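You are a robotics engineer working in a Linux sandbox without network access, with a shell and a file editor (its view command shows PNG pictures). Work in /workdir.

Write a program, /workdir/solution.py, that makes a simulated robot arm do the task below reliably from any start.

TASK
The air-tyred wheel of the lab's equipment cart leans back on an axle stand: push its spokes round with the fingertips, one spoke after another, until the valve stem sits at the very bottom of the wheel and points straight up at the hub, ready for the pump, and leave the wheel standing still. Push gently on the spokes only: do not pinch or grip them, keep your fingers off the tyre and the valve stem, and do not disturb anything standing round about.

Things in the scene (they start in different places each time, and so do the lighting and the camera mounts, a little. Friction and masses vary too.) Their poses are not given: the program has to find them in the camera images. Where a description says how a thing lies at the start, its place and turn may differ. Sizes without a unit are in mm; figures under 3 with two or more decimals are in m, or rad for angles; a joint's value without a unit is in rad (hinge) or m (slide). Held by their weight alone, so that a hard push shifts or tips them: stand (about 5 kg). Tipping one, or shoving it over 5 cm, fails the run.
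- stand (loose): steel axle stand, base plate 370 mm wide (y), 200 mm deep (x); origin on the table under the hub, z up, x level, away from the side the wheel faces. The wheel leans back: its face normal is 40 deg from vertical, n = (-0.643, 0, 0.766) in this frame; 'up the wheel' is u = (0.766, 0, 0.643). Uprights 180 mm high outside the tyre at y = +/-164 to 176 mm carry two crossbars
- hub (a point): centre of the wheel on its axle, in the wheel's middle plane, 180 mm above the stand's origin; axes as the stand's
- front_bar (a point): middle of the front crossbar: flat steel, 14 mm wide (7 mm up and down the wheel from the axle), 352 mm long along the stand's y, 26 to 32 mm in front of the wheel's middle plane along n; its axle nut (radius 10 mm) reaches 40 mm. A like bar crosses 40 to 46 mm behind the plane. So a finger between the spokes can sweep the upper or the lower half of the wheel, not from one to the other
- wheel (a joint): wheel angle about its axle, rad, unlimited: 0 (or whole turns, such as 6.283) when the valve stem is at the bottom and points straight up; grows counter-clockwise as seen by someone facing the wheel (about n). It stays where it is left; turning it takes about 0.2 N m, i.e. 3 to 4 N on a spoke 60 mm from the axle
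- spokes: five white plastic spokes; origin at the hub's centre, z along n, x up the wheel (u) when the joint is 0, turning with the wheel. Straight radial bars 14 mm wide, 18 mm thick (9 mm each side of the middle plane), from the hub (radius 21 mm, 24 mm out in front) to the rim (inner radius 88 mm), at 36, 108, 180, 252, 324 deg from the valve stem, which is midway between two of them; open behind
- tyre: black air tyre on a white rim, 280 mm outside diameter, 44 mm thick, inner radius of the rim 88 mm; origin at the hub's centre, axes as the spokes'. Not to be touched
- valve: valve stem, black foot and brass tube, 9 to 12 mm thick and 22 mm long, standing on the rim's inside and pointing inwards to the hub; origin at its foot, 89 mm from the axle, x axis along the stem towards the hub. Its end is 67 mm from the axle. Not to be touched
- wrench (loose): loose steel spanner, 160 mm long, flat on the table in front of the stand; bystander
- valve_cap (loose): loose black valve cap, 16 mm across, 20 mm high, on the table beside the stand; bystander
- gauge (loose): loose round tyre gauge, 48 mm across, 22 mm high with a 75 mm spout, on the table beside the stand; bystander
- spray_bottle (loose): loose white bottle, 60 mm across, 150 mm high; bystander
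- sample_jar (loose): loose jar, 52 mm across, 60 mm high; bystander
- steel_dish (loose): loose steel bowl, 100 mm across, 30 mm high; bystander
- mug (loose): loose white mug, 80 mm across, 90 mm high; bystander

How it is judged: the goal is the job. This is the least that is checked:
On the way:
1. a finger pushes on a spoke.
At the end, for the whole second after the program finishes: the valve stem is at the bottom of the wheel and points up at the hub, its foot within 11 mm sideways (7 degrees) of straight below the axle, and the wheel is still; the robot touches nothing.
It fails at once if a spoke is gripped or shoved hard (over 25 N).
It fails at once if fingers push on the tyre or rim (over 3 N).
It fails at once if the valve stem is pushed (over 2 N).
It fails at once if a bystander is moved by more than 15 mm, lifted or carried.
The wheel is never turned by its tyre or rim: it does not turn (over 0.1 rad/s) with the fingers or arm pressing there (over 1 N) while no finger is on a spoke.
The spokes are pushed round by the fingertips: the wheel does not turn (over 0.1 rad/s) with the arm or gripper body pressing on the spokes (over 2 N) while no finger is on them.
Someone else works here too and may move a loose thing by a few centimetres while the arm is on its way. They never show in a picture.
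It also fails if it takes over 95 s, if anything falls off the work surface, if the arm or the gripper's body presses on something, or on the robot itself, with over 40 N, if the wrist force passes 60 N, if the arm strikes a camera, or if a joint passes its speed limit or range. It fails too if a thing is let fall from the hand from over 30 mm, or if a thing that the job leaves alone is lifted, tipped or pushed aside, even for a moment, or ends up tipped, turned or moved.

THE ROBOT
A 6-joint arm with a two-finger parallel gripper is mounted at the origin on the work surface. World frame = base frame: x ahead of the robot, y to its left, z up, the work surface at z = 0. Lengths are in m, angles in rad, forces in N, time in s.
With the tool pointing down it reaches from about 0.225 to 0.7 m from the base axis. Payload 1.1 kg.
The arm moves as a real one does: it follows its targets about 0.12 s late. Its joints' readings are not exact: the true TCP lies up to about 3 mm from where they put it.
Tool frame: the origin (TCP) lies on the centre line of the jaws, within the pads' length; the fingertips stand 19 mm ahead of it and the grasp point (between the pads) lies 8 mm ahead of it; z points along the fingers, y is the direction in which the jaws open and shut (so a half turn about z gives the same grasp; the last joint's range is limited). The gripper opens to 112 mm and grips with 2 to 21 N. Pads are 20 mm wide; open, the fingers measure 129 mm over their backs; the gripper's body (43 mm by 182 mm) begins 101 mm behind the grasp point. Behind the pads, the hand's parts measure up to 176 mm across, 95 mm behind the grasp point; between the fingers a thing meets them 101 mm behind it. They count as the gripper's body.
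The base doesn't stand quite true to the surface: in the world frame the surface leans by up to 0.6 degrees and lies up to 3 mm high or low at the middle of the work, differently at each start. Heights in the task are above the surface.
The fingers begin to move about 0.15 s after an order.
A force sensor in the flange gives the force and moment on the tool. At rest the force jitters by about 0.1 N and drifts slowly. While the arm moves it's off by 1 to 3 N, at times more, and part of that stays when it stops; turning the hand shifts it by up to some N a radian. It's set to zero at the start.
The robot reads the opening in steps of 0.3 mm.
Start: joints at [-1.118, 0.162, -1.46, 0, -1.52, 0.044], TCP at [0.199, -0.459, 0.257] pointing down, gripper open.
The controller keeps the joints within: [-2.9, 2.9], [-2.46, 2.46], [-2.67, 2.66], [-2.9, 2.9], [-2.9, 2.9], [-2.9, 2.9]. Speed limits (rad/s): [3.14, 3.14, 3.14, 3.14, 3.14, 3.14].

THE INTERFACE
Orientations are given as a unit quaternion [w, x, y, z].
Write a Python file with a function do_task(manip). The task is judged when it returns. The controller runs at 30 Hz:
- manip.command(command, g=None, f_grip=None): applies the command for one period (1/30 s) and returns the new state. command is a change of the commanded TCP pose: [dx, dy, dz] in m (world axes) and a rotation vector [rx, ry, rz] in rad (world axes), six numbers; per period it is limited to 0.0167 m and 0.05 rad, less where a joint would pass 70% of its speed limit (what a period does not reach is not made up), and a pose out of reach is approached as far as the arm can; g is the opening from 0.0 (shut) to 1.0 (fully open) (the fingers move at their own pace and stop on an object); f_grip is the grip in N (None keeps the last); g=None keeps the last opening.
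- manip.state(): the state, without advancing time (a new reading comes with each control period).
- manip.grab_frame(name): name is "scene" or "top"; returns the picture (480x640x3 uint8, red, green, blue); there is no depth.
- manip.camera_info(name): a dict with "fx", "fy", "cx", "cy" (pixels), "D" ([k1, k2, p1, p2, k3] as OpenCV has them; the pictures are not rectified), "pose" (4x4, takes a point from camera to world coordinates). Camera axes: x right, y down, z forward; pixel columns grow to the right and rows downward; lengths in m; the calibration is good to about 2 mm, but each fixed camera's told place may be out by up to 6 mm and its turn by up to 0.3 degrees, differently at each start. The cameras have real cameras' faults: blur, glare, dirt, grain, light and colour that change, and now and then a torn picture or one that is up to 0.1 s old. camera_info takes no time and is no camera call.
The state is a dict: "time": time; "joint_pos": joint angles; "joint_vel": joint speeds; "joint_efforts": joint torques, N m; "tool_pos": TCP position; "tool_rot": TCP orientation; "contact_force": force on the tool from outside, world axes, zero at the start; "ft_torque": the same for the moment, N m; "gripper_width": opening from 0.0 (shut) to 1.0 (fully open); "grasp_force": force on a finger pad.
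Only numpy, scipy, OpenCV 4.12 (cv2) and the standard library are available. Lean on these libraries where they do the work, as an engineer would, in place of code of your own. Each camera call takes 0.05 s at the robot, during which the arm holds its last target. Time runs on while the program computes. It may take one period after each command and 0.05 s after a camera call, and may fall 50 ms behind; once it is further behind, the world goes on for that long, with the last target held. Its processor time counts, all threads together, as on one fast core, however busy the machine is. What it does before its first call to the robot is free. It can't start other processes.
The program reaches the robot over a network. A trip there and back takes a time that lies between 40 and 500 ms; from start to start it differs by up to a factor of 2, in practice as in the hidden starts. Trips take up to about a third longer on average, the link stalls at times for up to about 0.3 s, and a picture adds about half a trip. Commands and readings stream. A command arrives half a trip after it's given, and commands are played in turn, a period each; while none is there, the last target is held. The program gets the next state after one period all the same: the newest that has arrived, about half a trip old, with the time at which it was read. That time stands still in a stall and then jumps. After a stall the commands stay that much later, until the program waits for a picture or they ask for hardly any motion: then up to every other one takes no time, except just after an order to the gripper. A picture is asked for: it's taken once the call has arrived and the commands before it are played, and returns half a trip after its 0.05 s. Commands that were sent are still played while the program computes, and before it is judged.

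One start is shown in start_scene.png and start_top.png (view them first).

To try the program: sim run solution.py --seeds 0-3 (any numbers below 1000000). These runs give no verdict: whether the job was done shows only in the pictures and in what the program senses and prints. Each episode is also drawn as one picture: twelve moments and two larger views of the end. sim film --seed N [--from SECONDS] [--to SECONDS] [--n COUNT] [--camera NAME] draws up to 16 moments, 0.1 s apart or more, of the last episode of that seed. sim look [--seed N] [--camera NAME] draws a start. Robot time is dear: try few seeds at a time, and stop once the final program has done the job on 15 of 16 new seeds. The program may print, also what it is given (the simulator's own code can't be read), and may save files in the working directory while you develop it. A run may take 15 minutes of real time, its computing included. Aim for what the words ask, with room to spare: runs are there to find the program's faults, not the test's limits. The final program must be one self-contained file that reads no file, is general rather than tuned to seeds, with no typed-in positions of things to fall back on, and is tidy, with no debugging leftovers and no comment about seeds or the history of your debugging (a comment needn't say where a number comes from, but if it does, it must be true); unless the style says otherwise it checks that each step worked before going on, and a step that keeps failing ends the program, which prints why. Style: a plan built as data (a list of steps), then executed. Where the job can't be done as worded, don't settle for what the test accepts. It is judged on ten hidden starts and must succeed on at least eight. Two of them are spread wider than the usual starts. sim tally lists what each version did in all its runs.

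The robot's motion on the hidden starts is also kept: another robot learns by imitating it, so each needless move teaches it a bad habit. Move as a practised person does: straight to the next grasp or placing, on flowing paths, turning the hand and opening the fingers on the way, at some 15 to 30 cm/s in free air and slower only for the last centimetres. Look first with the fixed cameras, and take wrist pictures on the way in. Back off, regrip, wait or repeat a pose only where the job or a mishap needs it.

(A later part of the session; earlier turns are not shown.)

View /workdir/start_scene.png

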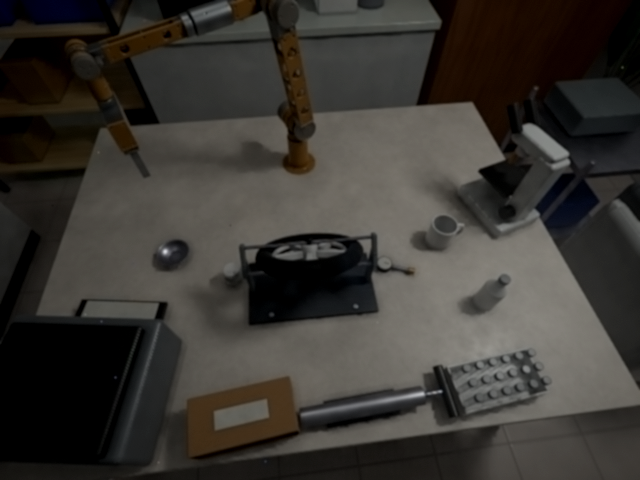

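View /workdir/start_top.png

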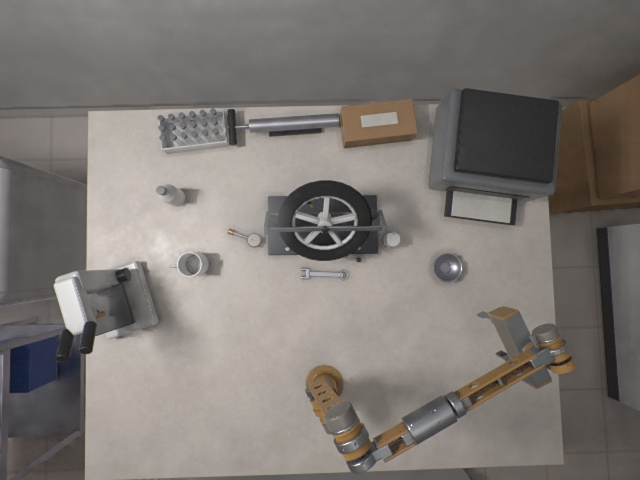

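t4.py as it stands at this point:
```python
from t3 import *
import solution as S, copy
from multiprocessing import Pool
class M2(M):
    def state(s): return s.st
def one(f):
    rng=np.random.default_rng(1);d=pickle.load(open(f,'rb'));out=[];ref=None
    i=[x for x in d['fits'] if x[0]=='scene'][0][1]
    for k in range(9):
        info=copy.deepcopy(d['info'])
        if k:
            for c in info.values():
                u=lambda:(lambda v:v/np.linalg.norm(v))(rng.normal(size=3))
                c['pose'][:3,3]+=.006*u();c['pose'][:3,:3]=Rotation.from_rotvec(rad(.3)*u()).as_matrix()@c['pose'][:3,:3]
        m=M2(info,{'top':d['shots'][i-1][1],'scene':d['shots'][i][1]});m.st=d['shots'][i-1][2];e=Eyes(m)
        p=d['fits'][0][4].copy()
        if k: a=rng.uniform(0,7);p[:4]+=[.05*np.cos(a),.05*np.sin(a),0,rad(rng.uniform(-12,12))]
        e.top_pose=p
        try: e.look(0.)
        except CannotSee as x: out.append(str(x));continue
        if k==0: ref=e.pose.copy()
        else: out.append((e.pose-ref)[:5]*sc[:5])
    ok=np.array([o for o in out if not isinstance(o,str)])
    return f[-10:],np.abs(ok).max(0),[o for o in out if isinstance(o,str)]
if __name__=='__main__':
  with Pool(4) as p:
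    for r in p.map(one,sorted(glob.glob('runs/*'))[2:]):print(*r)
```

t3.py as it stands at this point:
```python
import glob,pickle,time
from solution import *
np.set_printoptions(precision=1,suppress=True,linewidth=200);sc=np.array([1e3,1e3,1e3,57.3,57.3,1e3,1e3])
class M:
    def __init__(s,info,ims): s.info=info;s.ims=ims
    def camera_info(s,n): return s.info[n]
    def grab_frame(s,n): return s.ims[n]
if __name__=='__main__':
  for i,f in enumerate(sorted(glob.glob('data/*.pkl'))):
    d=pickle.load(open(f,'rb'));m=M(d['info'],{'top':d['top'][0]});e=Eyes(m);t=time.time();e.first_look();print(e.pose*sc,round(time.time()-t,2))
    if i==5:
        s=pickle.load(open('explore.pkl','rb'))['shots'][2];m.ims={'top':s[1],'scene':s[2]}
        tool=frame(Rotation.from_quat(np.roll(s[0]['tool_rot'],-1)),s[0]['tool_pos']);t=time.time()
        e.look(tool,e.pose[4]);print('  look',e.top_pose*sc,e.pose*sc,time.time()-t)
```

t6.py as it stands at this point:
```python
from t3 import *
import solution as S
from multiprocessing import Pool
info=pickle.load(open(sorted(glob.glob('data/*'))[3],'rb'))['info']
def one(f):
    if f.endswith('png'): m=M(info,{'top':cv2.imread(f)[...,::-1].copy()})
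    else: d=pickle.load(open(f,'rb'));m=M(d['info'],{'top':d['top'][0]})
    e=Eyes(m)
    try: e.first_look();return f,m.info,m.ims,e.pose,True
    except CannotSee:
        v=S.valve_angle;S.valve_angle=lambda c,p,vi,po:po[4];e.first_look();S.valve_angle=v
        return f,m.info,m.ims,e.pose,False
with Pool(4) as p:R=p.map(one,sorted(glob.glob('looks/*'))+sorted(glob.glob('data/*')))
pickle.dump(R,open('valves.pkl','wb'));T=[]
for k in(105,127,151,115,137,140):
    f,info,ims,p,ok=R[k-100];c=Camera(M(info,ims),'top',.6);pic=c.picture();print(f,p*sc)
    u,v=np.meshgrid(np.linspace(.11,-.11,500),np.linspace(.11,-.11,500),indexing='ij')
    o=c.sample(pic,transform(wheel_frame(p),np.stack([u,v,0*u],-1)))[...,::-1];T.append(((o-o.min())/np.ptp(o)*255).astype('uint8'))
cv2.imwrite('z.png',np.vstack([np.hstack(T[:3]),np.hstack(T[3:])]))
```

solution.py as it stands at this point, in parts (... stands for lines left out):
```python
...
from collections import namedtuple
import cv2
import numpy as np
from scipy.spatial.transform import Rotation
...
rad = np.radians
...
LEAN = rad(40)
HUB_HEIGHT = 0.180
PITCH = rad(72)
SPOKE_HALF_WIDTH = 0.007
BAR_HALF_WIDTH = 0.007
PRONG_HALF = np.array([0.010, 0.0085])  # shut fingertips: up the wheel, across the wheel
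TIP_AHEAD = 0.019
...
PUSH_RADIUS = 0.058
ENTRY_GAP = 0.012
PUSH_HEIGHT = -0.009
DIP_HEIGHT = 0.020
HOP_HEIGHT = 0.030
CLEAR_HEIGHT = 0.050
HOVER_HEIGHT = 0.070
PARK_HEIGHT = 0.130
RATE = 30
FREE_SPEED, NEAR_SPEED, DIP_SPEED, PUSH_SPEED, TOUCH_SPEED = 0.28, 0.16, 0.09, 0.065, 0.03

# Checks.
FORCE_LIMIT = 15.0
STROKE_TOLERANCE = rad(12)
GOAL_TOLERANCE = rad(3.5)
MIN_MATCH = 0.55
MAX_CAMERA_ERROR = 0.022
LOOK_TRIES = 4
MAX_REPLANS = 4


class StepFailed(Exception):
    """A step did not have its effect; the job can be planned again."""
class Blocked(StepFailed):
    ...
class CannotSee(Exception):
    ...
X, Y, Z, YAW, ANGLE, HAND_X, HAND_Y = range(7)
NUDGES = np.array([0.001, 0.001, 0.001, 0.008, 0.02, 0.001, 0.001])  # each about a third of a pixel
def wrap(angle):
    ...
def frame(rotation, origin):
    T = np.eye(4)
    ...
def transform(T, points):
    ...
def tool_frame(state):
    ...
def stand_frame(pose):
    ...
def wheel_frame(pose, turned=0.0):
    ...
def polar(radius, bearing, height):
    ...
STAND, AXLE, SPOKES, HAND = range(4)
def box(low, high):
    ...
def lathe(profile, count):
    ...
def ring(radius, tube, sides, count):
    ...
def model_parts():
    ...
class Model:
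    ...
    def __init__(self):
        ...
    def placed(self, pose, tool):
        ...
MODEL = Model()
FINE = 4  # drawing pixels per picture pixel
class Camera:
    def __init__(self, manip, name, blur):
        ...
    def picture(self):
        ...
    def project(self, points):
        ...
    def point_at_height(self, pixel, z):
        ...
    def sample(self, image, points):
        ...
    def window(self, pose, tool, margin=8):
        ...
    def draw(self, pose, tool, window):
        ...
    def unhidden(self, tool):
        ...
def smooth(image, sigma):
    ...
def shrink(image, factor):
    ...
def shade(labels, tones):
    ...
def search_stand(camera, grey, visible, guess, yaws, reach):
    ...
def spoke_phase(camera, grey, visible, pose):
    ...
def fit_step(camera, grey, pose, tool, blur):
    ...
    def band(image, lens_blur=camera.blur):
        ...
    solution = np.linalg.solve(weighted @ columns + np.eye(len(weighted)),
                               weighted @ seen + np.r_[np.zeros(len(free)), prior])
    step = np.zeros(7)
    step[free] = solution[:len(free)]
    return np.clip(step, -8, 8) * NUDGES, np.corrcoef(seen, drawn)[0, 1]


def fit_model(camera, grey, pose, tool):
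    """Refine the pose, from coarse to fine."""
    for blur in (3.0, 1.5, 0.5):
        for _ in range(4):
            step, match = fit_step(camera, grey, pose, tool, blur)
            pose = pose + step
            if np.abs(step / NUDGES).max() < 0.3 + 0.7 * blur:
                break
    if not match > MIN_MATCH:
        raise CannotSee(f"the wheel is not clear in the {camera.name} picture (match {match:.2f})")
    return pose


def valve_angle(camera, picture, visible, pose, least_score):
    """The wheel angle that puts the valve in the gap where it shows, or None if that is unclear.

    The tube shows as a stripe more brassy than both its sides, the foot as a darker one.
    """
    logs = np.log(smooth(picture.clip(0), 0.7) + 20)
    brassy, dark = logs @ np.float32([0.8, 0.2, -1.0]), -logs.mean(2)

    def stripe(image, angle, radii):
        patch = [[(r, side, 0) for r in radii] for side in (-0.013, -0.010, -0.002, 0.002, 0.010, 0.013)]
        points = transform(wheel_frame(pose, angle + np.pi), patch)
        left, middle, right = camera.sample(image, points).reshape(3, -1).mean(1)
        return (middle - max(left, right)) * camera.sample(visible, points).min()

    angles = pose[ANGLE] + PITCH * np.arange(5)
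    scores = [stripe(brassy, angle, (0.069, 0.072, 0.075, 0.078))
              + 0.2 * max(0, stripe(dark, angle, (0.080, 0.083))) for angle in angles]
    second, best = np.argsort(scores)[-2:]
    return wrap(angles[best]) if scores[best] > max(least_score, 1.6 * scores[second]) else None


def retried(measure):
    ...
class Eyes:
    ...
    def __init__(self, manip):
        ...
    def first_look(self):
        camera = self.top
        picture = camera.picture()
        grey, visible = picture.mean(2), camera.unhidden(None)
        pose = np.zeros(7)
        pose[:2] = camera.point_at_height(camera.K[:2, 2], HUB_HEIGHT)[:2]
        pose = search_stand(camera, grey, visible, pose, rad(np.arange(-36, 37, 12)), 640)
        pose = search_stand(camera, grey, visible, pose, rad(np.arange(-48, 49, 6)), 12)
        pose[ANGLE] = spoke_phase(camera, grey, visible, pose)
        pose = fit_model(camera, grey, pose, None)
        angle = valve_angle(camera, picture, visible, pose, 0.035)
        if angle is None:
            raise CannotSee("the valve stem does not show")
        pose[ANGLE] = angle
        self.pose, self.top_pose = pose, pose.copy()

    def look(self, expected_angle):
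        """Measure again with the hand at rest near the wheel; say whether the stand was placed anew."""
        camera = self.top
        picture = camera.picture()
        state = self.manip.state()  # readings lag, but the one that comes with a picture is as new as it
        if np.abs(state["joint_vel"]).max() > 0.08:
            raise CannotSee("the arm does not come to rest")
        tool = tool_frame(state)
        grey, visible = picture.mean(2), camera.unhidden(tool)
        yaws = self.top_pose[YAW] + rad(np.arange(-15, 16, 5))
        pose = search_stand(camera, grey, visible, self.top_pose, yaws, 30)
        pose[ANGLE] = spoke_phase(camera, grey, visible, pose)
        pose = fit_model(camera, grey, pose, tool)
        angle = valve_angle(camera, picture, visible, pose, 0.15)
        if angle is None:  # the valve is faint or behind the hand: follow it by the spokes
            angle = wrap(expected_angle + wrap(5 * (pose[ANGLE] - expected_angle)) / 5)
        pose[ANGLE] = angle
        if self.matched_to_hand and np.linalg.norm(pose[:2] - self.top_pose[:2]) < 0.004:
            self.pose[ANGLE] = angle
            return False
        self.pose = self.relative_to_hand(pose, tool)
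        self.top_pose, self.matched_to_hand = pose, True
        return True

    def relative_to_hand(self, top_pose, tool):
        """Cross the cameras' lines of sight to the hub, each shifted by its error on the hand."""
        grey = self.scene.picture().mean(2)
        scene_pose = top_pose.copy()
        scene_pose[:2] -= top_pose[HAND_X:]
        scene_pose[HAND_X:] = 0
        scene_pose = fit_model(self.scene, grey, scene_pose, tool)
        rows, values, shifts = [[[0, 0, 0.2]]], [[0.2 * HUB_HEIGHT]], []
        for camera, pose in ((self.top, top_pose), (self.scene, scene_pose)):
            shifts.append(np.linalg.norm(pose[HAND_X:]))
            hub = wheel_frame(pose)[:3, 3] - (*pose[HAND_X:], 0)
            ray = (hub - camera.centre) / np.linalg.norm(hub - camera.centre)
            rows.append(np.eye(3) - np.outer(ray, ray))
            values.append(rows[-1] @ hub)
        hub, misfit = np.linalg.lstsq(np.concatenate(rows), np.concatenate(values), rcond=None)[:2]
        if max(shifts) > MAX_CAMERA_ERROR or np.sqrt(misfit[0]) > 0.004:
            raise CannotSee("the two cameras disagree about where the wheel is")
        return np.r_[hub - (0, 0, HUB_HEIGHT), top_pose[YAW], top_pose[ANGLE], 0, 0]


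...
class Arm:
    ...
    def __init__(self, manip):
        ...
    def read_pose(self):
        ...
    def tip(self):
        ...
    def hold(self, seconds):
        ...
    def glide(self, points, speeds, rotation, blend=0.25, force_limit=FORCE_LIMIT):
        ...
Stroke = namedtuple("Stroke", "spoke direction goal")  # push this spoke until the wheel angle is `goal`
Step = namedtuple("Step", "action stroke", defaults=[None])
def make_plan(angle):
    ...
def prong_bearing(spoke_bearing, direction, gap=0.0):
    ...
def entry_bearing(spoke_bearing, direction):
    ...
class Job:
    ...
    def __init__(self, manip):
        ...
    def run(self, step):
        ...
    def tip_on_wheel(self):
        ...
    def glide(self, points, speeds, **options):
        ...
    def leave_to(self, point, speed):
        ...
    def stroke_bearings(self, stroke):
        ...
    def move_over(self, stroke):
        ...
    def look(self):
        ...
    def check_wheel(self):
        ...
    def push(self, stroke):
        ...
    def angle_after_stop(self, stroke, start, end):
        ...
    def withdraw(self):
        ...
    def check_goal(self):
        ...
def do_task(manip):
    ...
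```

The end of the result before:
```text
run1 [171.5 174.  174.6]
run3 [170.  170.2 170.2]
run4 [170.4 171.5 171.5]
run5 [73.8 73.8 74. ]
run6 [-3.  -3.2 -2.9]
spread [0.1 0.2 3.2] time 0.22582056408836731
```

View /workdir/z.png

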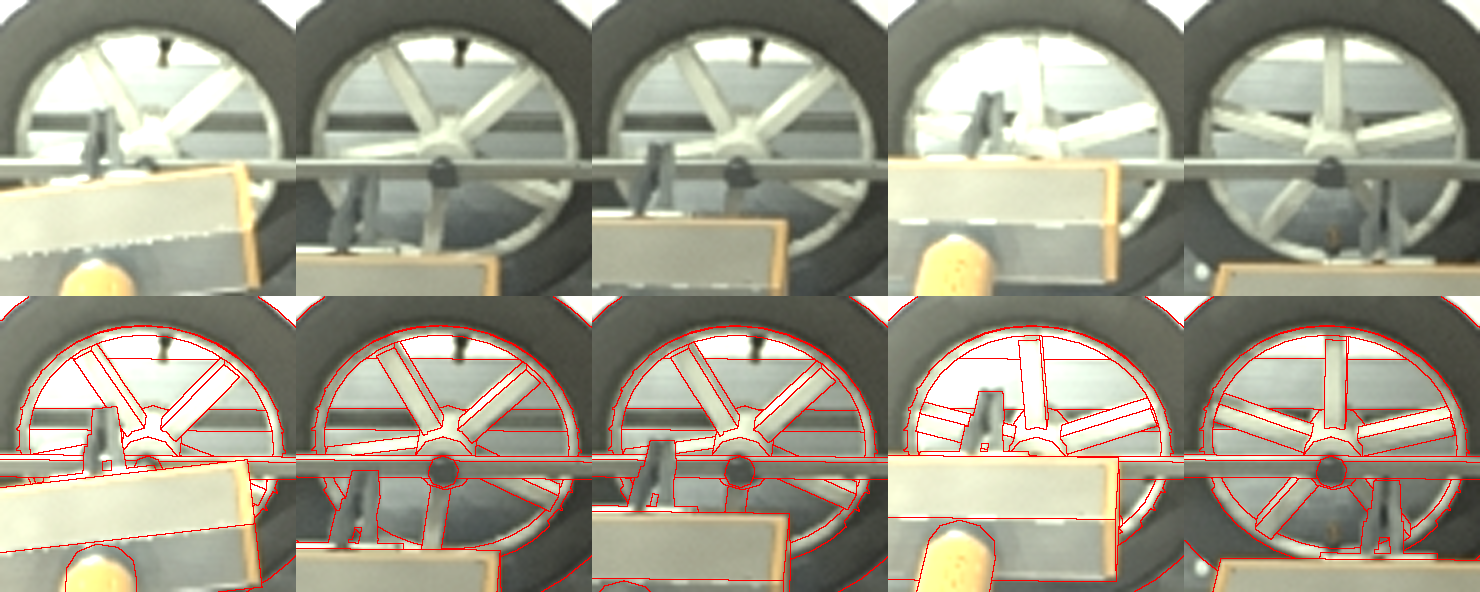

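```bash
cd /workdir; python3 - <<'E'
s=open('solution.py').read()
def rep(a,b):
    global s
    assert s.count(a)==1,a
    s=s.replace(a,b)
a=s.index('def fit_model');b=s.index('def valve_angle')
s=s[:a]+'''def fit_model(camera, grey, guess, tool, angles):
    """Refine the guess from coarse to fine, starting at each of the wheel angles; keep the best."""
    fits = []
    for angle in angles:
        pose = guess.copy()
        pose[ANGLE] = angle
        for blur in (3.0, 1.5, 0.5):
            for _ in range(4):
                step, match = fit_step(camera, grey, pose, tool, blur)
                pose += step
                if np.abs(step / NUDGES).max() < 0.3 + 0.7 * blur:
                    break
        fits.append((match, pose))
    match, pose = max(fits, key=lambda fit: fit[0])
    if not match > MIN_MATCH:
        raise CannotSee(f"the wheel is not clear in the {camera.name} picture (match {match:.2f})")
    return pose


'''+s[b:]
rep('''        pose[ANGLE] = spoke_phase(camera, grey, visible, pose)
        pose = fit_model(camera, grey, pose, None)
        angle = valve_angle(camera, picture, visible, pose, 0.035)
        if angle is None:
            raise CannotSee("the valve stem does not show")
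''','''        phase = spoke_phase(camera, grey, visible, pose)
        for start in (phase, phase + PITCH / 2):  # in glare the gaps can be brighter than the spokes
            pose = fit_model(camera, grey, pose, None, [start])
            angle = valve_angle(camera, picture, visible, pose, 0.035)
            if angle is not None:
                break
        else:
            raise CannotSee("the valve stem does not show")
''')
rep('''        pose[ANGLE] = spoke_phase(camera, grey, visible, pose)
        pose = fit_model(camera, grey, pose, tool)
''','''        surprise = wrap(5 * (spoke_phase(camera, grey, visible, pose) - expected_angle)) / 5
        starts = [expected_angle] + ([expected_angle + surprise] if abs(surprise) > rad(8) else [])
        pose = fit_model(camera, grey, pose, tool, starts)
''')
rep('''        angle = valve_angle(camera, picture, visible, pose, 0.15)
        if angle is None:  # the valve is faint or behind the hand: follow it by the spokes
            angle = wrap(expected_angle + wrap(5 * (pose[ANGLE] - expected_angle)) / 5)
        pose[ANGLE] = angle
''','''        angle = valve_angle(camera, picture, visible, pose, 0.15)
        if angle is None:  # the valve is faint or behind the hand: follow it by the spokes
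            angle = wrap(pose[ANGLE])
        pose[ANGLE] = angle
''')
rep("fit_model(self.scene, grey, scene_pose, tool)","fit_model(self.scene, grey, scene_pose, tool, [top_pose[ANGLE]])")
open('solution.py','w').write(s)
E
sed -i 's/e.look(0.)/e.look(d["fits"][1][4][4])/' t4.py
export OMP_NUM_THREADS=1 OPENBLAS_NUM_THREADS=1; sed -i 's/\[2:\]):print/[2:7]):print/' t4.py; python3 t4.py; python3 t6.py >/dev/null; python3 -c "
import pickle,numpy as np
R=pickle.load(open('valves.pkl','rb'));print(sum(r[4] for r in R),len(R),min(abs(np.degrees(r[3][4])) for r in R))"
sed -n '/^class Eyes/,$p' solution.py
```

```text
127231.pkl [1.6 1.1 3.8 0.4 0.3] []
552065.pkl [1.2 0.6 2.8 0.6 0.5] []
259647.pkl [1.6 0.8 2.4 0.5 0.3] []
051818.pkl [1.6 1.1 3.1 0.4 0.2] []
223454.pkl [1.5 0.7 1.8 0.3 0.3] ['the two cameras disagree about where the wheel is']
72 72 134.49505806513667
class Eyes:
    """Keeps `pose`, the stand and wheel in the arm's own coordinates, up to date."""

    def __init__(self, manip):
        self.manip = manip
        self.top, self.scene = Camera(manip, "top", 0.6), Camera(manip, "scene", 1.1)
        self.pose = None
        self.top_pose = None  # the same as the top camera alone has it
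        self.matched_to_hand = False

    def first_look(self):
        camera = self.top
        picture = camera.picture()
        grey, visible = picture.mean(2), camera.unhidden(None)
        pose = np.zeros(7)
        pose[:2] = camera.point_at_height(camera.K[:2, 2], HUB_HEIGHT)[:2]
        pose = search_stand(camera, grey, visible, pose, rad(np.arange(-36, 37, 12)), 640)
        pose = search_stand(camera, grey, visible, pose, rad(np.arange(-48, 49, 6)), 12)
        phase = spoke_phase(camera, grey, visible, pose)
        for start in (phase, phase + PITCH / 2):  # in glare the gaps can be brighter than the spokes
            pose = fit_model(camera, grey, pose, None, [start])
            angle = valve_angle(camera, picture, visible, pose, 0.035)
            if angle is not None:
                break
        else:
            raise CannotSee("the valve stem does not show")
        pose[ANGLE] = angle
        self.pose, self.top_pose = pose, pose.copy()

    def look(self, expected_angle):
        """Measure again with the hand at rest near the wheel; say whether the stand was placed anew."""
        camera = self.top
        picture = camera.picture()
        state = self.manip.state()  # readings lag, but the one that comes with a picture is as new as it
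        if np.abs(state["joint_vel"]).max() > 0.08:
            raise CannotSee("the arm does not come to rest")
        tool = tool_frame(state)
        grey, visible = picture.mean(2), camera.unhidden(tool)
        yaws = self.top_pose[YAW] + rad(np.arange(-15, 16, 5))
        pose = search_stand(camera, grey, visible, self.top_pose, yaws, 30)
        surprise = wrap(5 * (spoke_phase(camera, grey, visible, pose) - expected_angle)) / 5
        starts = [expected_angle] + ([expected_angle + surprise] if abs(surprise) > rad(8) else [])
        pose = fit_model(camera, grey, pose, tool, starts)
        angle = valve_angle(camera, picture, visible, pose, 0.15)
        if angle is None:  # the valve is faint or behind the hand: follow it by the spokes
            angle = wrap(pose[ANGLE])
        pose[ANGLE] = angle
        if self.matched_to_hand and np.linalg.norm(pose[:2] - self.top_pose[:2]) < 0.004:
            self.pose[ANGLE] = angle
            return False
        self.pose = self.relative_to_hand(pose, tool)
        self.top_pose, self.matched_to_hand = pose, True
        return True

    def relative_to_hand(self, top_pose, tool):
        """Cross the cameras' lines of sight to the hub, each shifted by its error on the hand."""
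        grey = self.scene.picture().mean(2)
        scene_pose = top_pose.copy()
        scene_pose[:2] -= top_pose[HAND_X:]
        scene_pose[HAND_X:] = 0
        scene_pose = fit_model(self.scene, grey, scene_pose, tool, [top_pose[ANGLE]])
        rows, values, shifts = [[[0, 0, 0.2]]], [[0.2 * HUB_HEIGHT]], []
        for camera, pose in ((self.top, top_pose), (self.scene, scene_pose)):
            shifts.append(np.linalg.norm(pose[HAND_X:]))
            hub = wheel_frame(pose)[:3, 3] - (*pose[HAND_X:], 0)
            ray = (hub - camera.centre) / np.linalg.norm(hub - camera.centre)
            rows.append(np.eye(3) - np.outer(ray, ray))
            values.append(rows[-1] @ hub)
        hub, misfit = np.linalg.lstsq(np.concatenate(rows), np.concatenate(values), rcond=None)[:2]
        if max(shifts) > MAX_CAMERA_ERROR or np.sqrt(misfit[0]) > 0.004:
            raise CannotSee("the two cameras disagree about where the wheel is")
        return np.r_[hub - (0, 0, HUB_HEIGHT), top_pose[YAW], top_pose[ANGLE], 0, 0]


# ---------------------------------------------------------------- moving

class Arm:
    """Streams smooth paths of the fingertips, with the fingers shut."""

    def __init__(self, manip):
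        self.manip = manip
        self.read_pose()

    def read_pose(self):
        """Count further moves from where the arm, at rest, reports itself."""
        tool = tool_frame(self.manip.state())
        self.position, self.rotation = tool[:3, 3], Rotation.from_matrix(tool[:3, :3])

    @property
    def tip(self):
        return self.position + self.rotation.apply((0, 0, TIP_AHEAD))

    def hold(self, seconds):
        for _ in range(round(seconds * RATE)):
            self.manip.command(np.zeros(6))

    def glide(self, points, speeds, rotation, blend=0.25, force_limit=FORCE_LIMIT):
        """Pass the points, each reached at its speed, rounding corners over `blend` seconds."""
        points = np.vstack([self.tip, points])
        times = np.r_[0, np.cumsum(np.linalg.norm(np.diff(points, axis=0), axis=1) / speeds + 1e-6)]
        turn = (rotation * self.rotation.inv()).as_rotvec()
        duration = max(times[-1], np.linalg.norm(turn) / 0.9)
        fractions = np.linspace(0, 1, int(np.ceil(duration * RATE)) + 1)
        path = np.c_[np.array([np.interp(fractions, times / times[-1], axis) for axis in points.T]).T,
                     np.outer(fractions, turn)]
        kernel = np.hanning(round(blend * RATE) + 2)[1:-1]
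        moves = np.array([np.convolve(axis, kernel / kernel.sum()) for axis in np.diff(path, axis=0).T]).T
        rest_force = np.array(self.manip.state()["contact_force"])
        for move in moves:
            rotation = Rotation.from_rotvec(move[3:]) * self.rotation
            position = self.tip + move[:3] - rotation.apply((0, 0, TIP_AHEAD))
            state = self.manip.command(np.r_[position - self.position, move[3:]], g=0.0, f_grip=5.0)
            self.position, self.rotation = position, rotation
            force = np.linalg.norm(state["contact_force"] - rest_force)
            if force > force_limit:
                raise Blocked(f"the hand met a force of {force:.0f} N")


# ---------------------------------------------------------------- the plan

Stroke = namedtuple("Stroke", "spoke direction goal")  # push this spoke until the wheel angle is `goal`
Step = namedtuple("Step", "action stroke", defaults=[None])


def make_plan(angle):
    """Steps that turn the wheel from `angle` to zero by the shorter way.

    The spokes pushed are those that follow the valve, so the fingers stay out of its gap.
    Two strokes end at the same place, so the error seen after the first corrects the second.
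    """
    direction = 1 if angle < 0 else -1
    strokes = [Stroke(direction, direction, 0.0)]
    if abs(angle) > rad(90):
        strokes.insert(0, Stroke(2 * direction, direction, -direction * PITCH))
    plan = []
    for stroke in strokes:
        plan += [Step("move_over", stroke), Step("check_wheel"), Step("push", stroke)]
    return plan + [Step("withdraw"), Step("check_goal")]


def prong_bearing(spoke_bearing, direction, gap=0.0):
    """Bearing of the fingertips when they are `gap` behind the spoke."""
    half_width = PRONG_HALF @ np.abs([np.sin(spoke_bearing), np.cos(spoke_bearing)])
    return spoke_bearing - direction * np.arcsin((SPOKE_HALF_WIDTH + half_width + gap) / PUSH_RADIUS)


def entry_bearing(spoke_bearing, direction):
    """Where to dip in behind the spoke, sharing the room between the spoke and the crossbar."""
    gaps = np.linspace(0.003, ENTRY_GAP, 19)
    bearings = prong_bearing(spoke_bearing, direction, gaps)
    to_bar = PUSH_RADIUS * np.cos(bearings) - BAR_HALF_WIDTH - PRONG_HALF[0]
    return bearings[np.argmax(np.minimum(gaps, to_bar))]


class Job:
    """The actions that the plan's steps name."""

    def __init__(self, manip):
        self.eyes, self.arm = Eyes(manip), Arm(manip)
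        retried(self.eyes.first_look)
        self.angle = self.eyes.pose[ANGLE]  # as last seen, or as the last stroke should have left it
        self.last_stroke = None  # until its result has been seen
        self.overtravel = {}  # added to the end of a stroke, by direction
        self.way_out = []  # leads the fingertips out from between the spokes

    def run(self, step):
        getattr(self, step.action)(*([step.stroke] if step.stroke else []))

    def tip_on_wheel(self):
        return transform(np.linalg.inv(wheel_frame(self.eyes.pose)), self.arm.tip)

    def glide(self, points, speeds, **options):
        """Move through points of the wheel frame, with the fingers square to the wheel."""
        T = wheel_frame(self.eyes.pose)
        rotation = Rotation.from_matrix(T[:3, :3] * (1, -1, -1))
        self.arm.glide(transform(T, points), np.array(speeds), rotation, **options)

    def leave_to(self, point, speed):
        points, self.way_out = self.way_out + [point], []
        self.glide(points, [DIP_SPEED] * (len(points) - 1) + [speed], force_limit=np.inf)

    def stroke_bearings(self, stroke):
        """The spoke's bearing now and at the end of the stroke."""
        return wrap(self.angle + stroke.spoke * PITCH), stroke.goal + stroke.spoke * PITCH

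    def move_over(self, stroke):
        entry = entry_bearing(self.stroke_bearings(stroke)[0], stroke.direction)
        if self.way_out:
            self.leave_to(polar(PUSH_RADIUS, entry, HOP_HEIGHT), NEAR_SPEED)
            return
        start, end = self.tip_on_wheel(), polar(PUSH_RADIUS, entry, HOVER_HEIGHT)
        distance = np.linalg.norm(end - start)
        bend = end + (0, 0, 0.2 * distance)
        t = np.linspace(0, 1, 31)[1:, None]
        curve = (1 - t) ** 2 * start + 2 * t * (1 - t) * bend + t ** 2 * end
        speeds = np.interp(np.linalg.norm(curve - end, axis=1), (0.02, 0.10), (NEAR_SPEED, FREE_SPEED))
        self.glide(curve, speeds, blend=0.6 if distance > 0.2 else 0.3)

    def look(self):
        """Measure the wheel; return how far it is from the angle expected."""
        self.arm.hold(0.17)
        if retried(lambda: self.eyes.look(self.angle)):
            self.arm.read_pose()
            self.overtravel, self.last_stroke = {}, None
        miss = wrap(self.eyes.pose[ANGLE] - self.angle)
        if self.last_stroke and abs(miss) < STROKE_TOLERANCE:
            direction = self.last_stroke.direction
            self.overtravel[direction] = np.clip(self.overtravel.get(direction, 0.0) - miss, -rad(8), rad(8))
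        self.angle, self.last_stroke = self.eyes.pose[ANGLE], None
        return miss

    def check_wheel(self):
        miss = self.look()
        if abs(miss) > STROKE_TOLERANCE:
            raise StepFailed(f"the wheel is {np.degrees(miss):.0f} deg from where it should be")

    def push(self, stroke):
        start, end = self.stroke_bearings(stroke)
        direction = stroke.direction
        entry = entry_bearing(start, direction)
        stop = prong_bearing(end, direction) + self.overtravel.get(direction, 0.0)

        tip = self.tip_on_wheel()
        above = polar(PUSH_RADIUS, entry, np.clip(tip[2] - 0.025, DIP_HEIGHT, CLEAR_HEIGHT))
        if np.linalg.norm((tip - above)[:2]) > 0.018:  # the stand has been moved
            self.glide([(*above[:2], CLEAR_HEIGHT)], [NEAR_SPEED])
        arc = np.linspace(entry, stop, 60)
        past_touch = (arc - prong_bearing(start, direction)) * direction
        arc_speeds = np.interp(past_touch, rad([-9, -5, 4, 14]), (PUSH_SPEED, TOUCH_SPEED, TOUCH_SPEED, PUSH_SPEED))
        arc_speeds = np.minimum(arc_speeds, np.interp(abs(arc - stop), rad([0, 10]), (TOUCH_SPEED, PUSH_SPEED)))
        self.angle, self.last_stroke = stroke.goal, stroke
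        try:
            self.glide([above, *polar(PUSH_RADIUS, arc, PUSH_HEIGHT)], [DIP_SPEED, DIP_SPEED, *arc_speeds[1:]])
            self.arm.hold(0.1)
        except Blocked:
            self.angle, self.last_stroke = self.angle_after_stop(stroke, start, end), None
            raise
        finally:
            tip = self.tip_on_wheel()
            eased = np.arctan2(tip[1], tip[0]) - direction * (0.004 / PUSH_RADIUS)
            self.way_out = [polar(PUSH_RADIUS, eased, tip[2] + 0.004),
                            polar(PUSH_RADIUS, eased, max(tip[2], HOP_HEIGHT))]

    def angle_after_stop(self, stroke, start, end):
        """Rough wheel angle after a stroke that was broken off."""
        tip = self.tip_on_wheel()
        reached = np.arctan2(tip[1], tip[0]) + end - prong_bearing(end, stroke.direction)
        return wrap(np.clip(reached, *sorted((start, end))) - stroke.spoke * PITCH)

    def withdraw(self):
        over = self.way_out[-1] if self.way_out else self.tip_on_wheel()
        self.leave_to((*over[:2], max(PARK_HEIGHT, over[2] + 0.02)), NEAR_SPEED)

    def check_goal(self):
        self.look()
        if abs(self.angle) > GOAL_TOLERANCE:
            raise StepFailed(f"the valve is {np.degrees(self.angle):.1f} deg from the bottom")


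def do_task(manip):
    try:
        job = Job(manip)
        for _ in range(1 + MAX_REPLANS):
            try:
                if abs(job.angle) > GOAL_TOLERANCE:
                    for step in make_plan(job.angle):
                        job.run(step)
                print(f"Done: the valve is {abs(np.degrees(job.angle)):.1f} deg from the bottom.")
                return
            except StepFailed as failure:
                print(f"Step '{step.action}' failed: {failure}.")
                if isinstance(failure, Blocked):
                    job.withdraw()
                    job.look()
        print("Stopped: the steps keep failing.")
    except CannotSee as failure:
        print(f"Stopped: {failure}.")
```

```bash
cd /workdir; sed -i 's/MAX_CAMERA_ERROR = 0.022/MAX_CAMERA_ERROR = 0.028/' solution.py; OMP_NUM_THREADS=1 python3 t4.py | tail -1; sim run solution.py --seeds 2000-2003
```

```text
223454.pkl [1.5 0.7 1.8 0.3 0.3] ['the two cameras disagree about where the wheel is']
seed 2000: ran (14.69 s, 0.4 s of it while the program computed)
  peaks (forces smoothed over 0.04 s; joint_speed as a share of its limit): {'wrist_N': 6.01, 'joint_speed': 0.21}
  printed:
    Done: the valve is 1.0 deg from the bottom.
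seed 2001: ran (15.43 s, 0.68 s of it while the program computed)
  peaks (forces smoothed over 0.04 s; joint_speed as a share of its limit): {'wrist_N': 6.75, 'joint_speed': 0.24}
  printed:
    Done: the valve is 0.2 deg from the bottom.
seed 2002: ran (14.37 s, 0.45 s of it while the program computed)
  peaks (forces smoothed over 0.04 s; joint_speed as a share of its limit): {'wrist_N': 6.81, 'joint_speed': 0.3}
  printed:
    Done: the valve is 0.7 deg from the bottom.
seed 2003: ran (14.88 s, 0.48 s of it while the program computed)
  peaks (forces smoothed over 0.04 s; joint_speed as a share of its limit): {'wrist_N': 6.13, 'joint_speed': 0.3}
  printed:
    Done: the valve is 0.6 deg from the bottom.
seed 2000 drawn, picture: /workdir/pics/film_25_2000.png
seed 2001 drawn, picture: /workdir/pics/film_25_2001.png
seed 2002 drawn, picture: /workdir/pics/film_25_2002.png
seed 2003 drawn, picture: /workdir/pics/film_25_2003.png
4 run
```

```bash
cd /workdir; cat > t9.py <<'E'
import t4,solution as S,glob
from t3 import *
f0=S.fit_model
def fm(c,*a):
    p=f0(c,*a);print(c.name,p*sc);return p
S.fit_model=fm
print(t4.one(sorted(glob.glob('runs/*'))[6]))
E
OMP_NUM_THREADS=1 python3 t9.py
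```

View /workdir/pics/film_25_2002.png

```text
top [ 626.5  -65.4    0.   -14.5 -170.5   -7.8    2.4]
scene [ 626.3  -64.5    0.   -13.9 -171.5   -8.1   -0.8]
top [ 625.9  -64.8    0.   -14.3 -170.4   -8.     3.5]
scene [ 621.5  -60.5    0.   -13.6 -171.7  -13.6    2.1]
top [ 628.4  -63.2    0.   -14.6 -170.4   -7.2    5.3]
scene [ 627.5  -63.5    0.   -14.  -171.7   -8.9   -0.2]
top [ 629.8  -67.2    0.   -14.2 -170.4   -5.2    0.1]
scene [ 630.6  -65.1    0.   -14.1 -171.1   -3.    -0. ]
top [ 625.1  -71.1    0.   -14.8 -170.6   -9.2   -2.9]
scene [ 625.3  -62.1    0.   -14.2 -171.3  -10.1    2.3]
top [ 628.5  -68.8    0.   -14.2 -170.2   -5.2   -0.6]
scene [ 620.8  -72.9    0.   -13.7 -171.4  -13.9   -9.2]
top [ 629.6  -61.5    0.   -14.3 -170.5   -3.8    4.9]
scene [ 620.8  -72.9    0.   -13.9 -171.5  -13.7   -9. ]
top [ 626.   -61.1    0.   -14.2 -170.5   -6.9    6.2]
scene [ 629.8  -61.5    0.   -14.3 -171.6   -4.5    2.8]
top [ 621.5  -58.3    0.   -14.4 -170.4  -12.5    8. ]
scene [ 628.6  -65.7    0.   -14.1 -171.2   -4.9   -1.1]
('223454.pkl', array([1.5, 0.7, 1.8, 0.3, 0.3]), ['the two cameras disagree about where the wheel is'])
```

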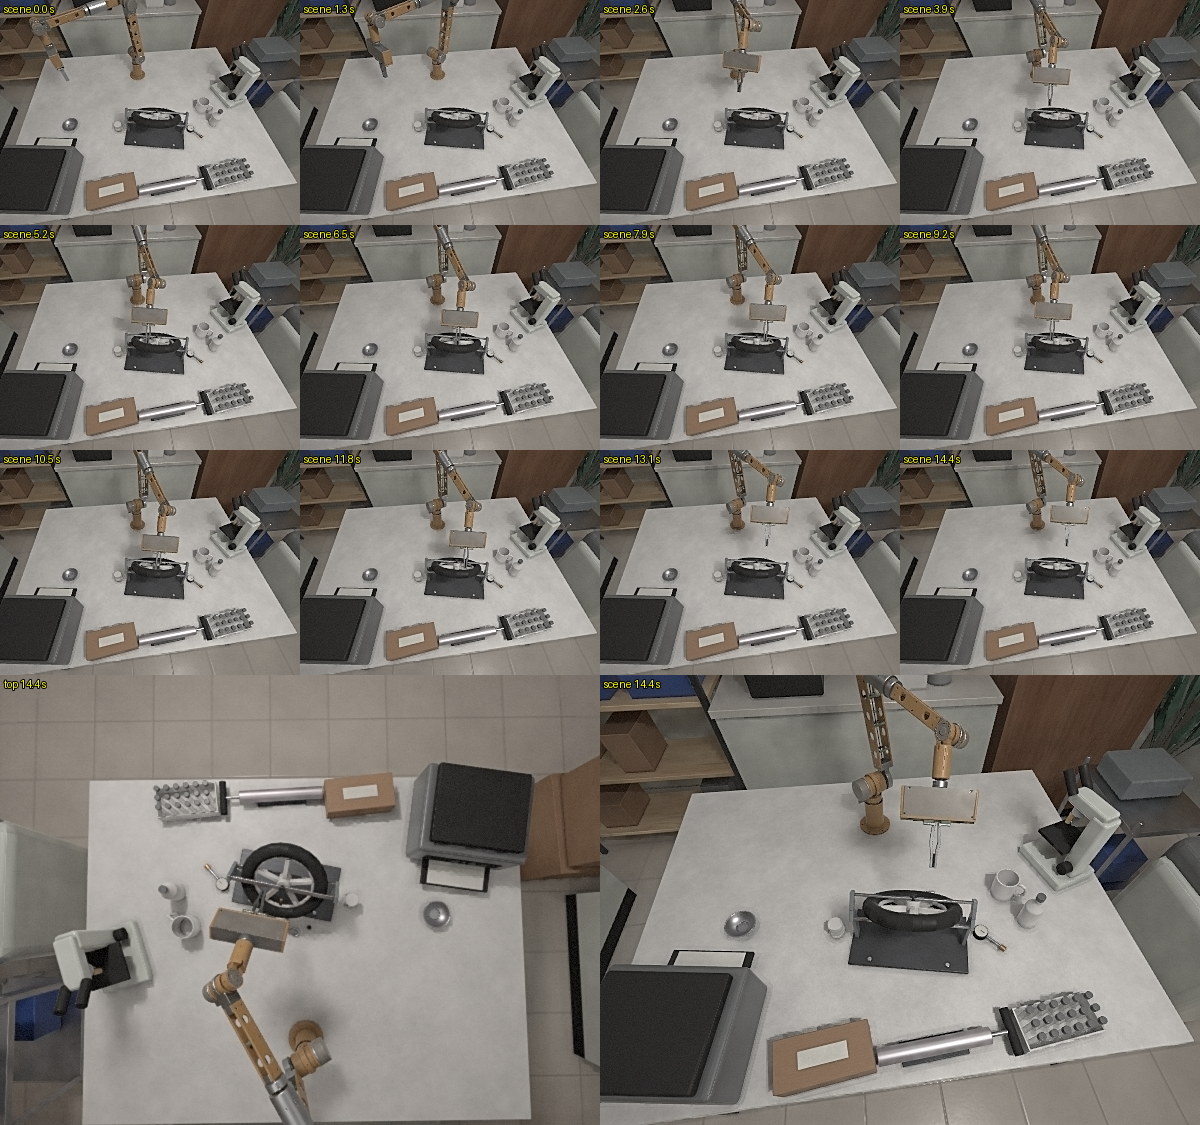

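```bash
cd /workdir; sed -i 's/np.sqrt(misfit\[0\]) > 0.004/np.sqrt(misfit[0]) > MAX_SIGHT_MISFIT/; s/^MAX_CAMERA_ERROR = 0.028/MAX_CAMERA_ERROR = 0.028\nMAX_SIGHT_MISFIT = 0.007/' solution.py; sim run solution.py --seeds 3000-3003 | grep -v -e printed: -e drawn;  sim run solution.py --seeds 3004-3007 | grep -v -e printed: -e drawn
```

```text
seed 3000: ran (15.22 s, 0.6 s of it while the program computed)
  peaks (forces smoothed over 0.04 s; joint_speed as a share of its limit): {'wrist_N': 6.31, 'joint_speed': 0.26}
    Done: the valve is 1.5 deg from the bottom.
seed 3001: ran (14.25 s, 0.34 s of it while the program computed)
  peaks (forces smoothed over 0.04 s; joint_speed as a share of its limit): {'wrist_N': 6.61, 'joint_speed': 0.24}
    Done: the valve is 0.3 deg from the bottom.
seed 3002: ran (14.45 s, 0.59 s of it while the program computed)
  peaks (forces smoothed over 0.04 s; joint_speed as a share of its limit): {'wrist_N': 7.6, 'joint_speed': 0.31}
    Done: the valve is 0.3 deg from the bottom.
seed 3003: ran (14.45 s, 0.53 s of it while the program computed)
  peaks (forces smoothed over 0.04 s; joint_speed as a share of its limit): {'wrist_N': 6.33, 'joint_speed': 0.25}
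    Done: the valve is 0.0 deg from the bottom.
4 run
seed 3004: ran (14.72 s, 0.51 s of it while the program computed)
  peaks (forces smoothed over 0.04 s; joint_speed as a share of its limit): {'wrist_N': 7.18, 'joint_speed': 0.31}
    Done: the valve is 1.1 deg from the bottom.
seed 3005: ran (14.73 s, 0.47 s of it while the program computed)
  peaks (forces smoothed over 0.04 s; joint_speed as a share of its limit): {'wrist_N': 6.34, 'joint_speed': 0.29}
    Done: the valve is 0.8 deg from the bottom.
seed 3006: ran (14.24 s, 0.56 s of it while the program computed)
  peaks (forces smoothed over 0.04 s; joint_speed as a share of its limit): {'wrist_N': 6.27, 'joint_speed': 0.31}
    Done: the valve is 0.5 deg from the bottom.
seed 3007: ran (15.06 s, 0.44 s of it while the program computed)
  peaks (forces smoothed over 0.04 s; joint_speed as a share of its limit): {'wrist_N': 6.22, 'joint_speed': 0.38}
    Done: the valve is 0.2 deg from the bottom.
4 run
```

```bash
cd /workdir; sim run solution.py --seeds 3008-3011 | grep -v -e printed: -e drawn;  sim run solution.py --seeds 3012-3015 | grep -v -e printed: -e drawn; sim tally
python3 - <<'E'
import cv2,glob,numpy as np
T=[]
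for s in range(3000,3016):
    im=cv2.imread(glob.glob(f'pics/film_*_{s}.png')[0])[675:,:600]
    g=cv2.GaussianBlur(im.mean(2).astype('float32'),(0,0),1)
    y,x=np.mgrid[-50:51,-50:51];r=np.hypot(x,y*1.15);t=np.where((r>30)&(r<41),-1.,np.where(r<28,.6,0)).astype('float32')
    sc=cv2.matchTemplate(g[90:310,150:430],t,cv2.TM_CCOEFF_NORMED);_,_,_,(a,b)=cv2.minMaxLoc(sc)
    c=im[90+b:90+b+101,150+a:150+a+101];c=cv2.resize(c,(440,440),interpolation=cv2.INTER_CUBIC);T.append((255*(c/255)**.7).astype('uint8'))
cv2.imwrite('z.png',np.vstack([np.hstack(T[i:i+4]) for i in range(0,16,4)]))
E
```

View /workdir/z.png

```text
seed 3008: ran (14.83 s, 0.52 s of it while the program computed)
  peaks (forces smoothed over 0.04 s; joint_speed as a share of its limit): {'wrist_N': 6.47, 'joint_speed': 0.3}
    Done: the valve is 1.0 deg from the bottom.
seed 3009: ran (14.65 s, 0.61 s of it while the program computed)
  peaks (forces smoothed over 0.04 s; joint_speed as a share of its limit): {'wrist_N': 6.5, 'joint_speed': 0.3}
    Done: the valve is 0.4 deg from the bottom.
seed 3010: ran (15.67 s, 0.53 s of it while the program computed)
  peaks (forces smoothed over 0.04 s; joint_speed as a share of its limit): {'wrist_N': 6.34, 'joint_speed': 0.27}
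    Done: the valve is 0.6 deg from the bottom.
seed 3011: ran (15.15 s, 0.55 s of it while the program computed)
  peaks (forces smoothed over 0.04 s; joint_speed as a share of its limit): {'wrist_N': 6.8, 'joint_speed': 0.29}
    Done: the valve is 0.3 deg from the bottom.
4 run
seed 3012: ran (13.83 s, 0.41 s of it while the program computed)
  peaks (forces smoothed over 0.04 s; joint_speed as a share of its limit): {'wrist_N': 6.39, 'joint_speed': 0.26}
    Done: the valve is 0.2 deg from the bottom.
seed 3013: ran (13.97 s, 0.47 s of it while the program computed)
  peaks (forces smoothed over 0.04 s; joint_speed as a share of its limit): {'wrist_N': 6.54, 'joint_speed': 0.19}
    Done: the valve is 0.1 deg from the bottom.
seed 3014: ran (14.12 s, 0.36 s of it while the program computed)
  peaks (forces smoothed over 0.04 s; joint_speed as a share of its limit): {'wrist_N': 6.87, 'joint_speed': 0.26}
    Done: the valve is 2.1 deg from the bottom.
seed 3015: ran (14.86 s, 0.48 s of it while the program computed)
  peaks (forces smoothed over 0.04 s; joint_speed as a share of its limit): {'wrist_N': 6.59, 'joint_speed': 0.28}
    Done: the valve is 0.1 deg from the bottom.
4 run
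version 1, collect.py: 2 runs, on seeds 0-1; peak wrist force 0 N, highest fall 0 mm, largest shift of a thing to be left alone 0 mm
version 2, collect.py: 10 runs, on seeds 2-11; peak wrist force 0 N, highest fall 0 mm, largest shift of a thing to be left alone 0 mm
version 3, explore.py: 1 runs, on seeds 5; peak wrist force 2 N, highest fall 0 mm, largest shift of a thing to be left alone 0 mm
version 4, dev.py: 2 runs, on seeds 10-11; peak wrist force 7 N, highest fall 0 mm, largest shift of a thing to be left alone 0 mm
version 5, dev.py: 5 runs, on seeds 0-4; peak wrist force 7 N, highest fall 0 mm, largest shift of a thing to be left alone 0 mm
version 6, fault.py: 1 runs, on seeds 105; peak wrist force 7 N, highest fall 0 mm, largest shift of a thing to be left alone 0 mm
version 7, solution.py: 4 runs, on seeds 2000-2003; peak wrist force 7 N, highest fall 0 mm, largest shift of a thing to be left alone 0 mm
version 8, solution.py as it stands: 16 runs, on seeds 3000-3015; peak wrist force 8 N, highest fall 0 mm, largest shift of a thing to be left alone 0 mm
```

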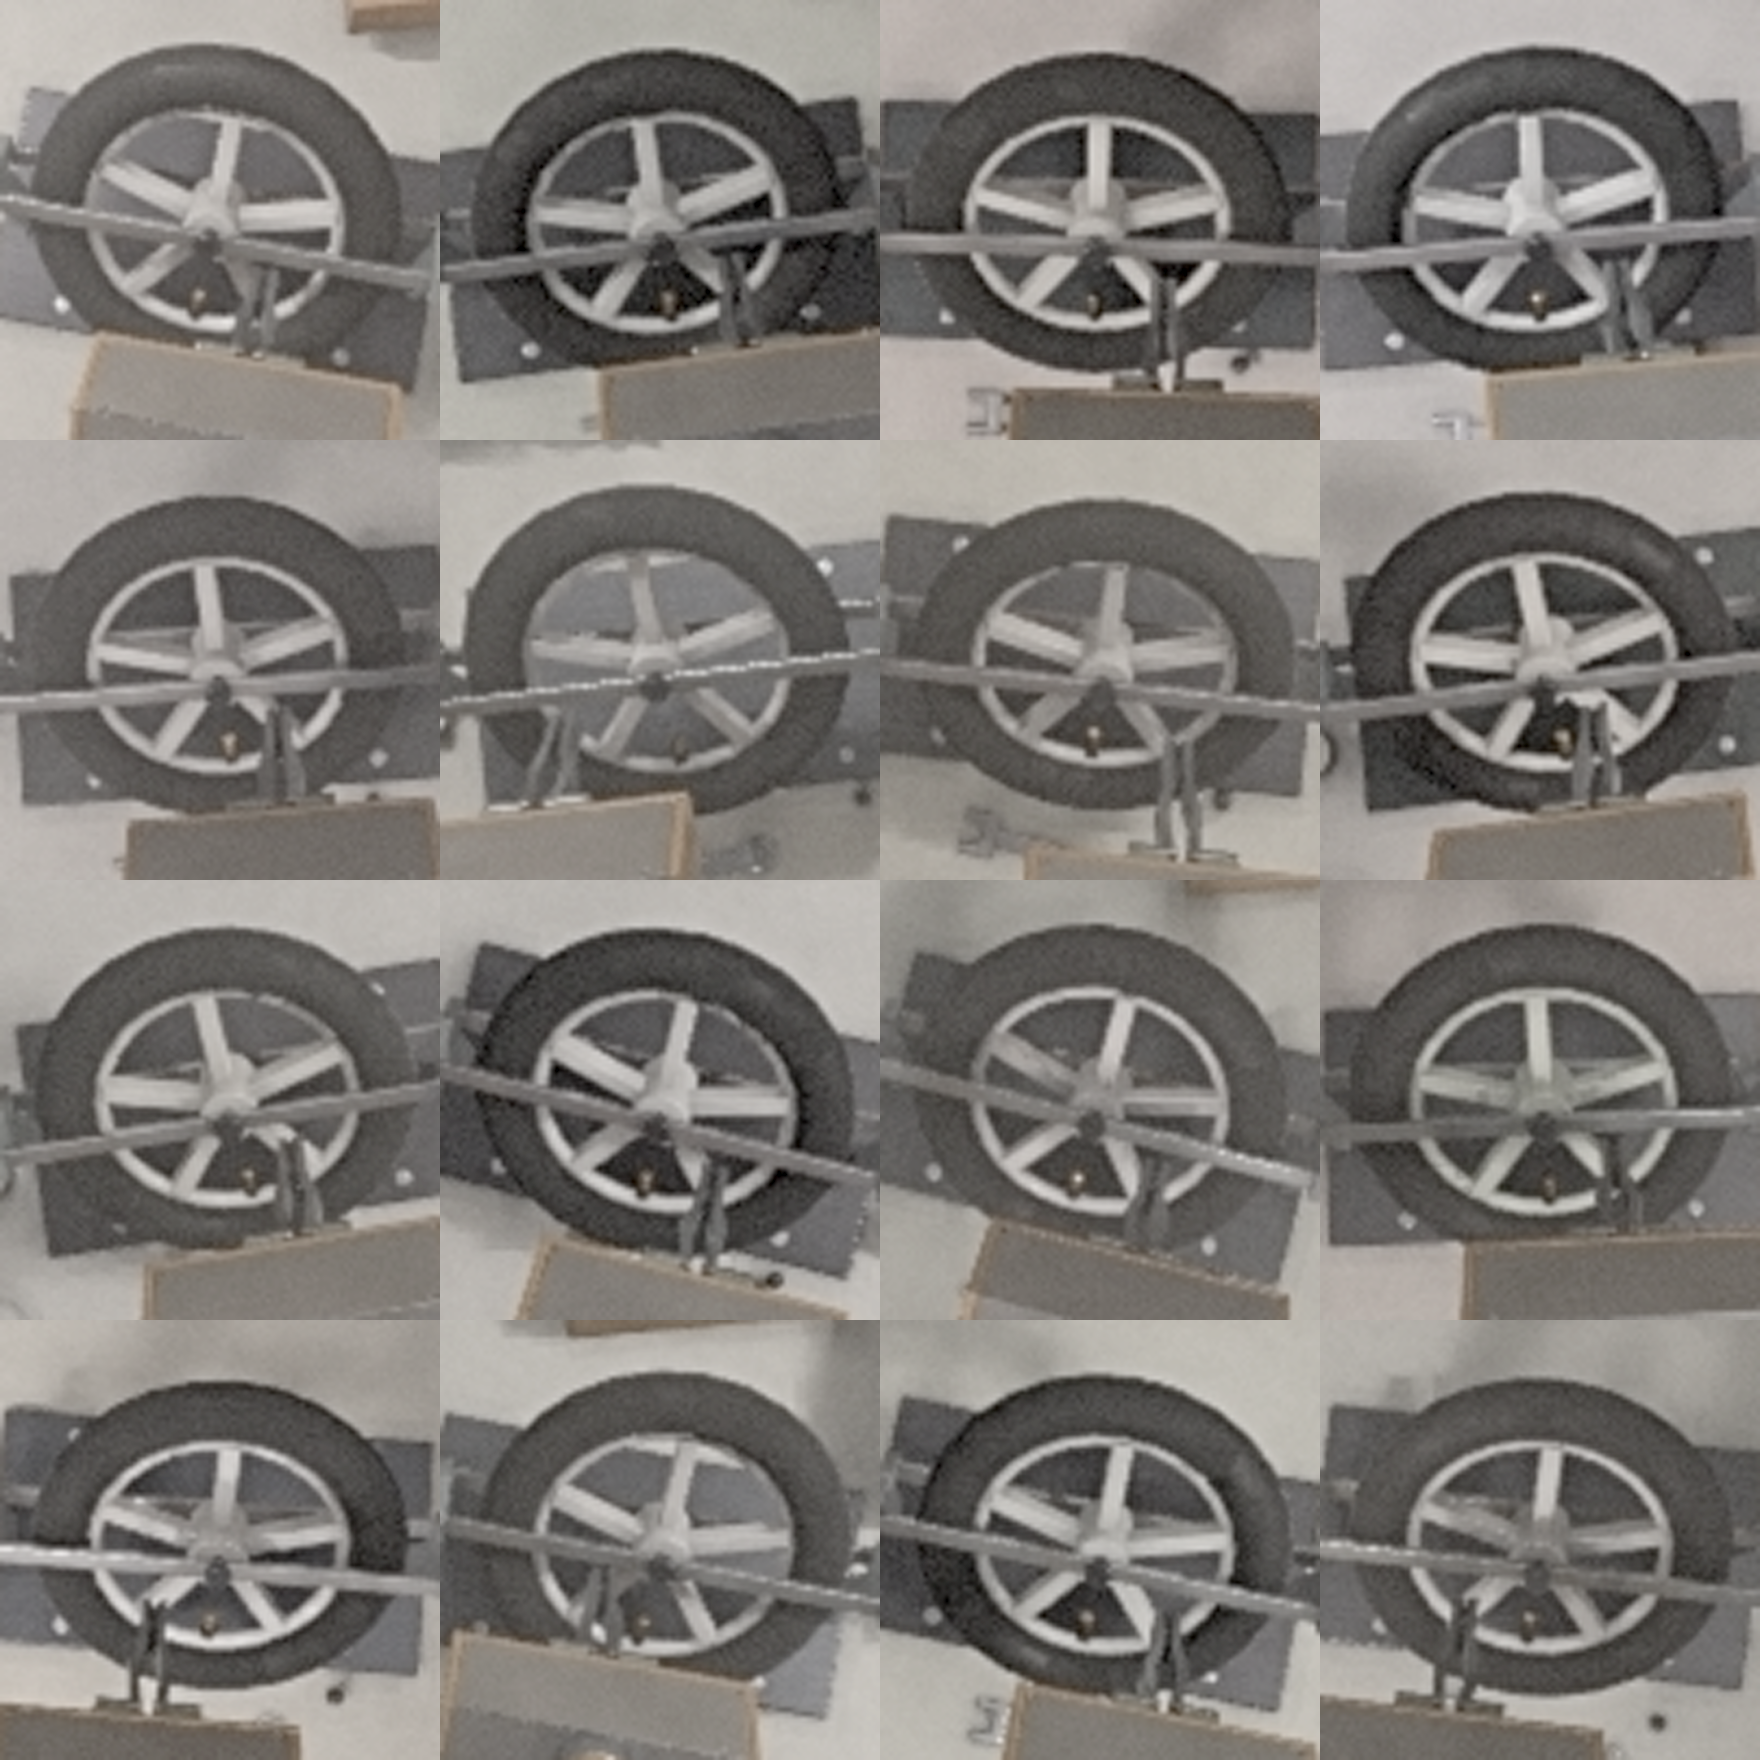

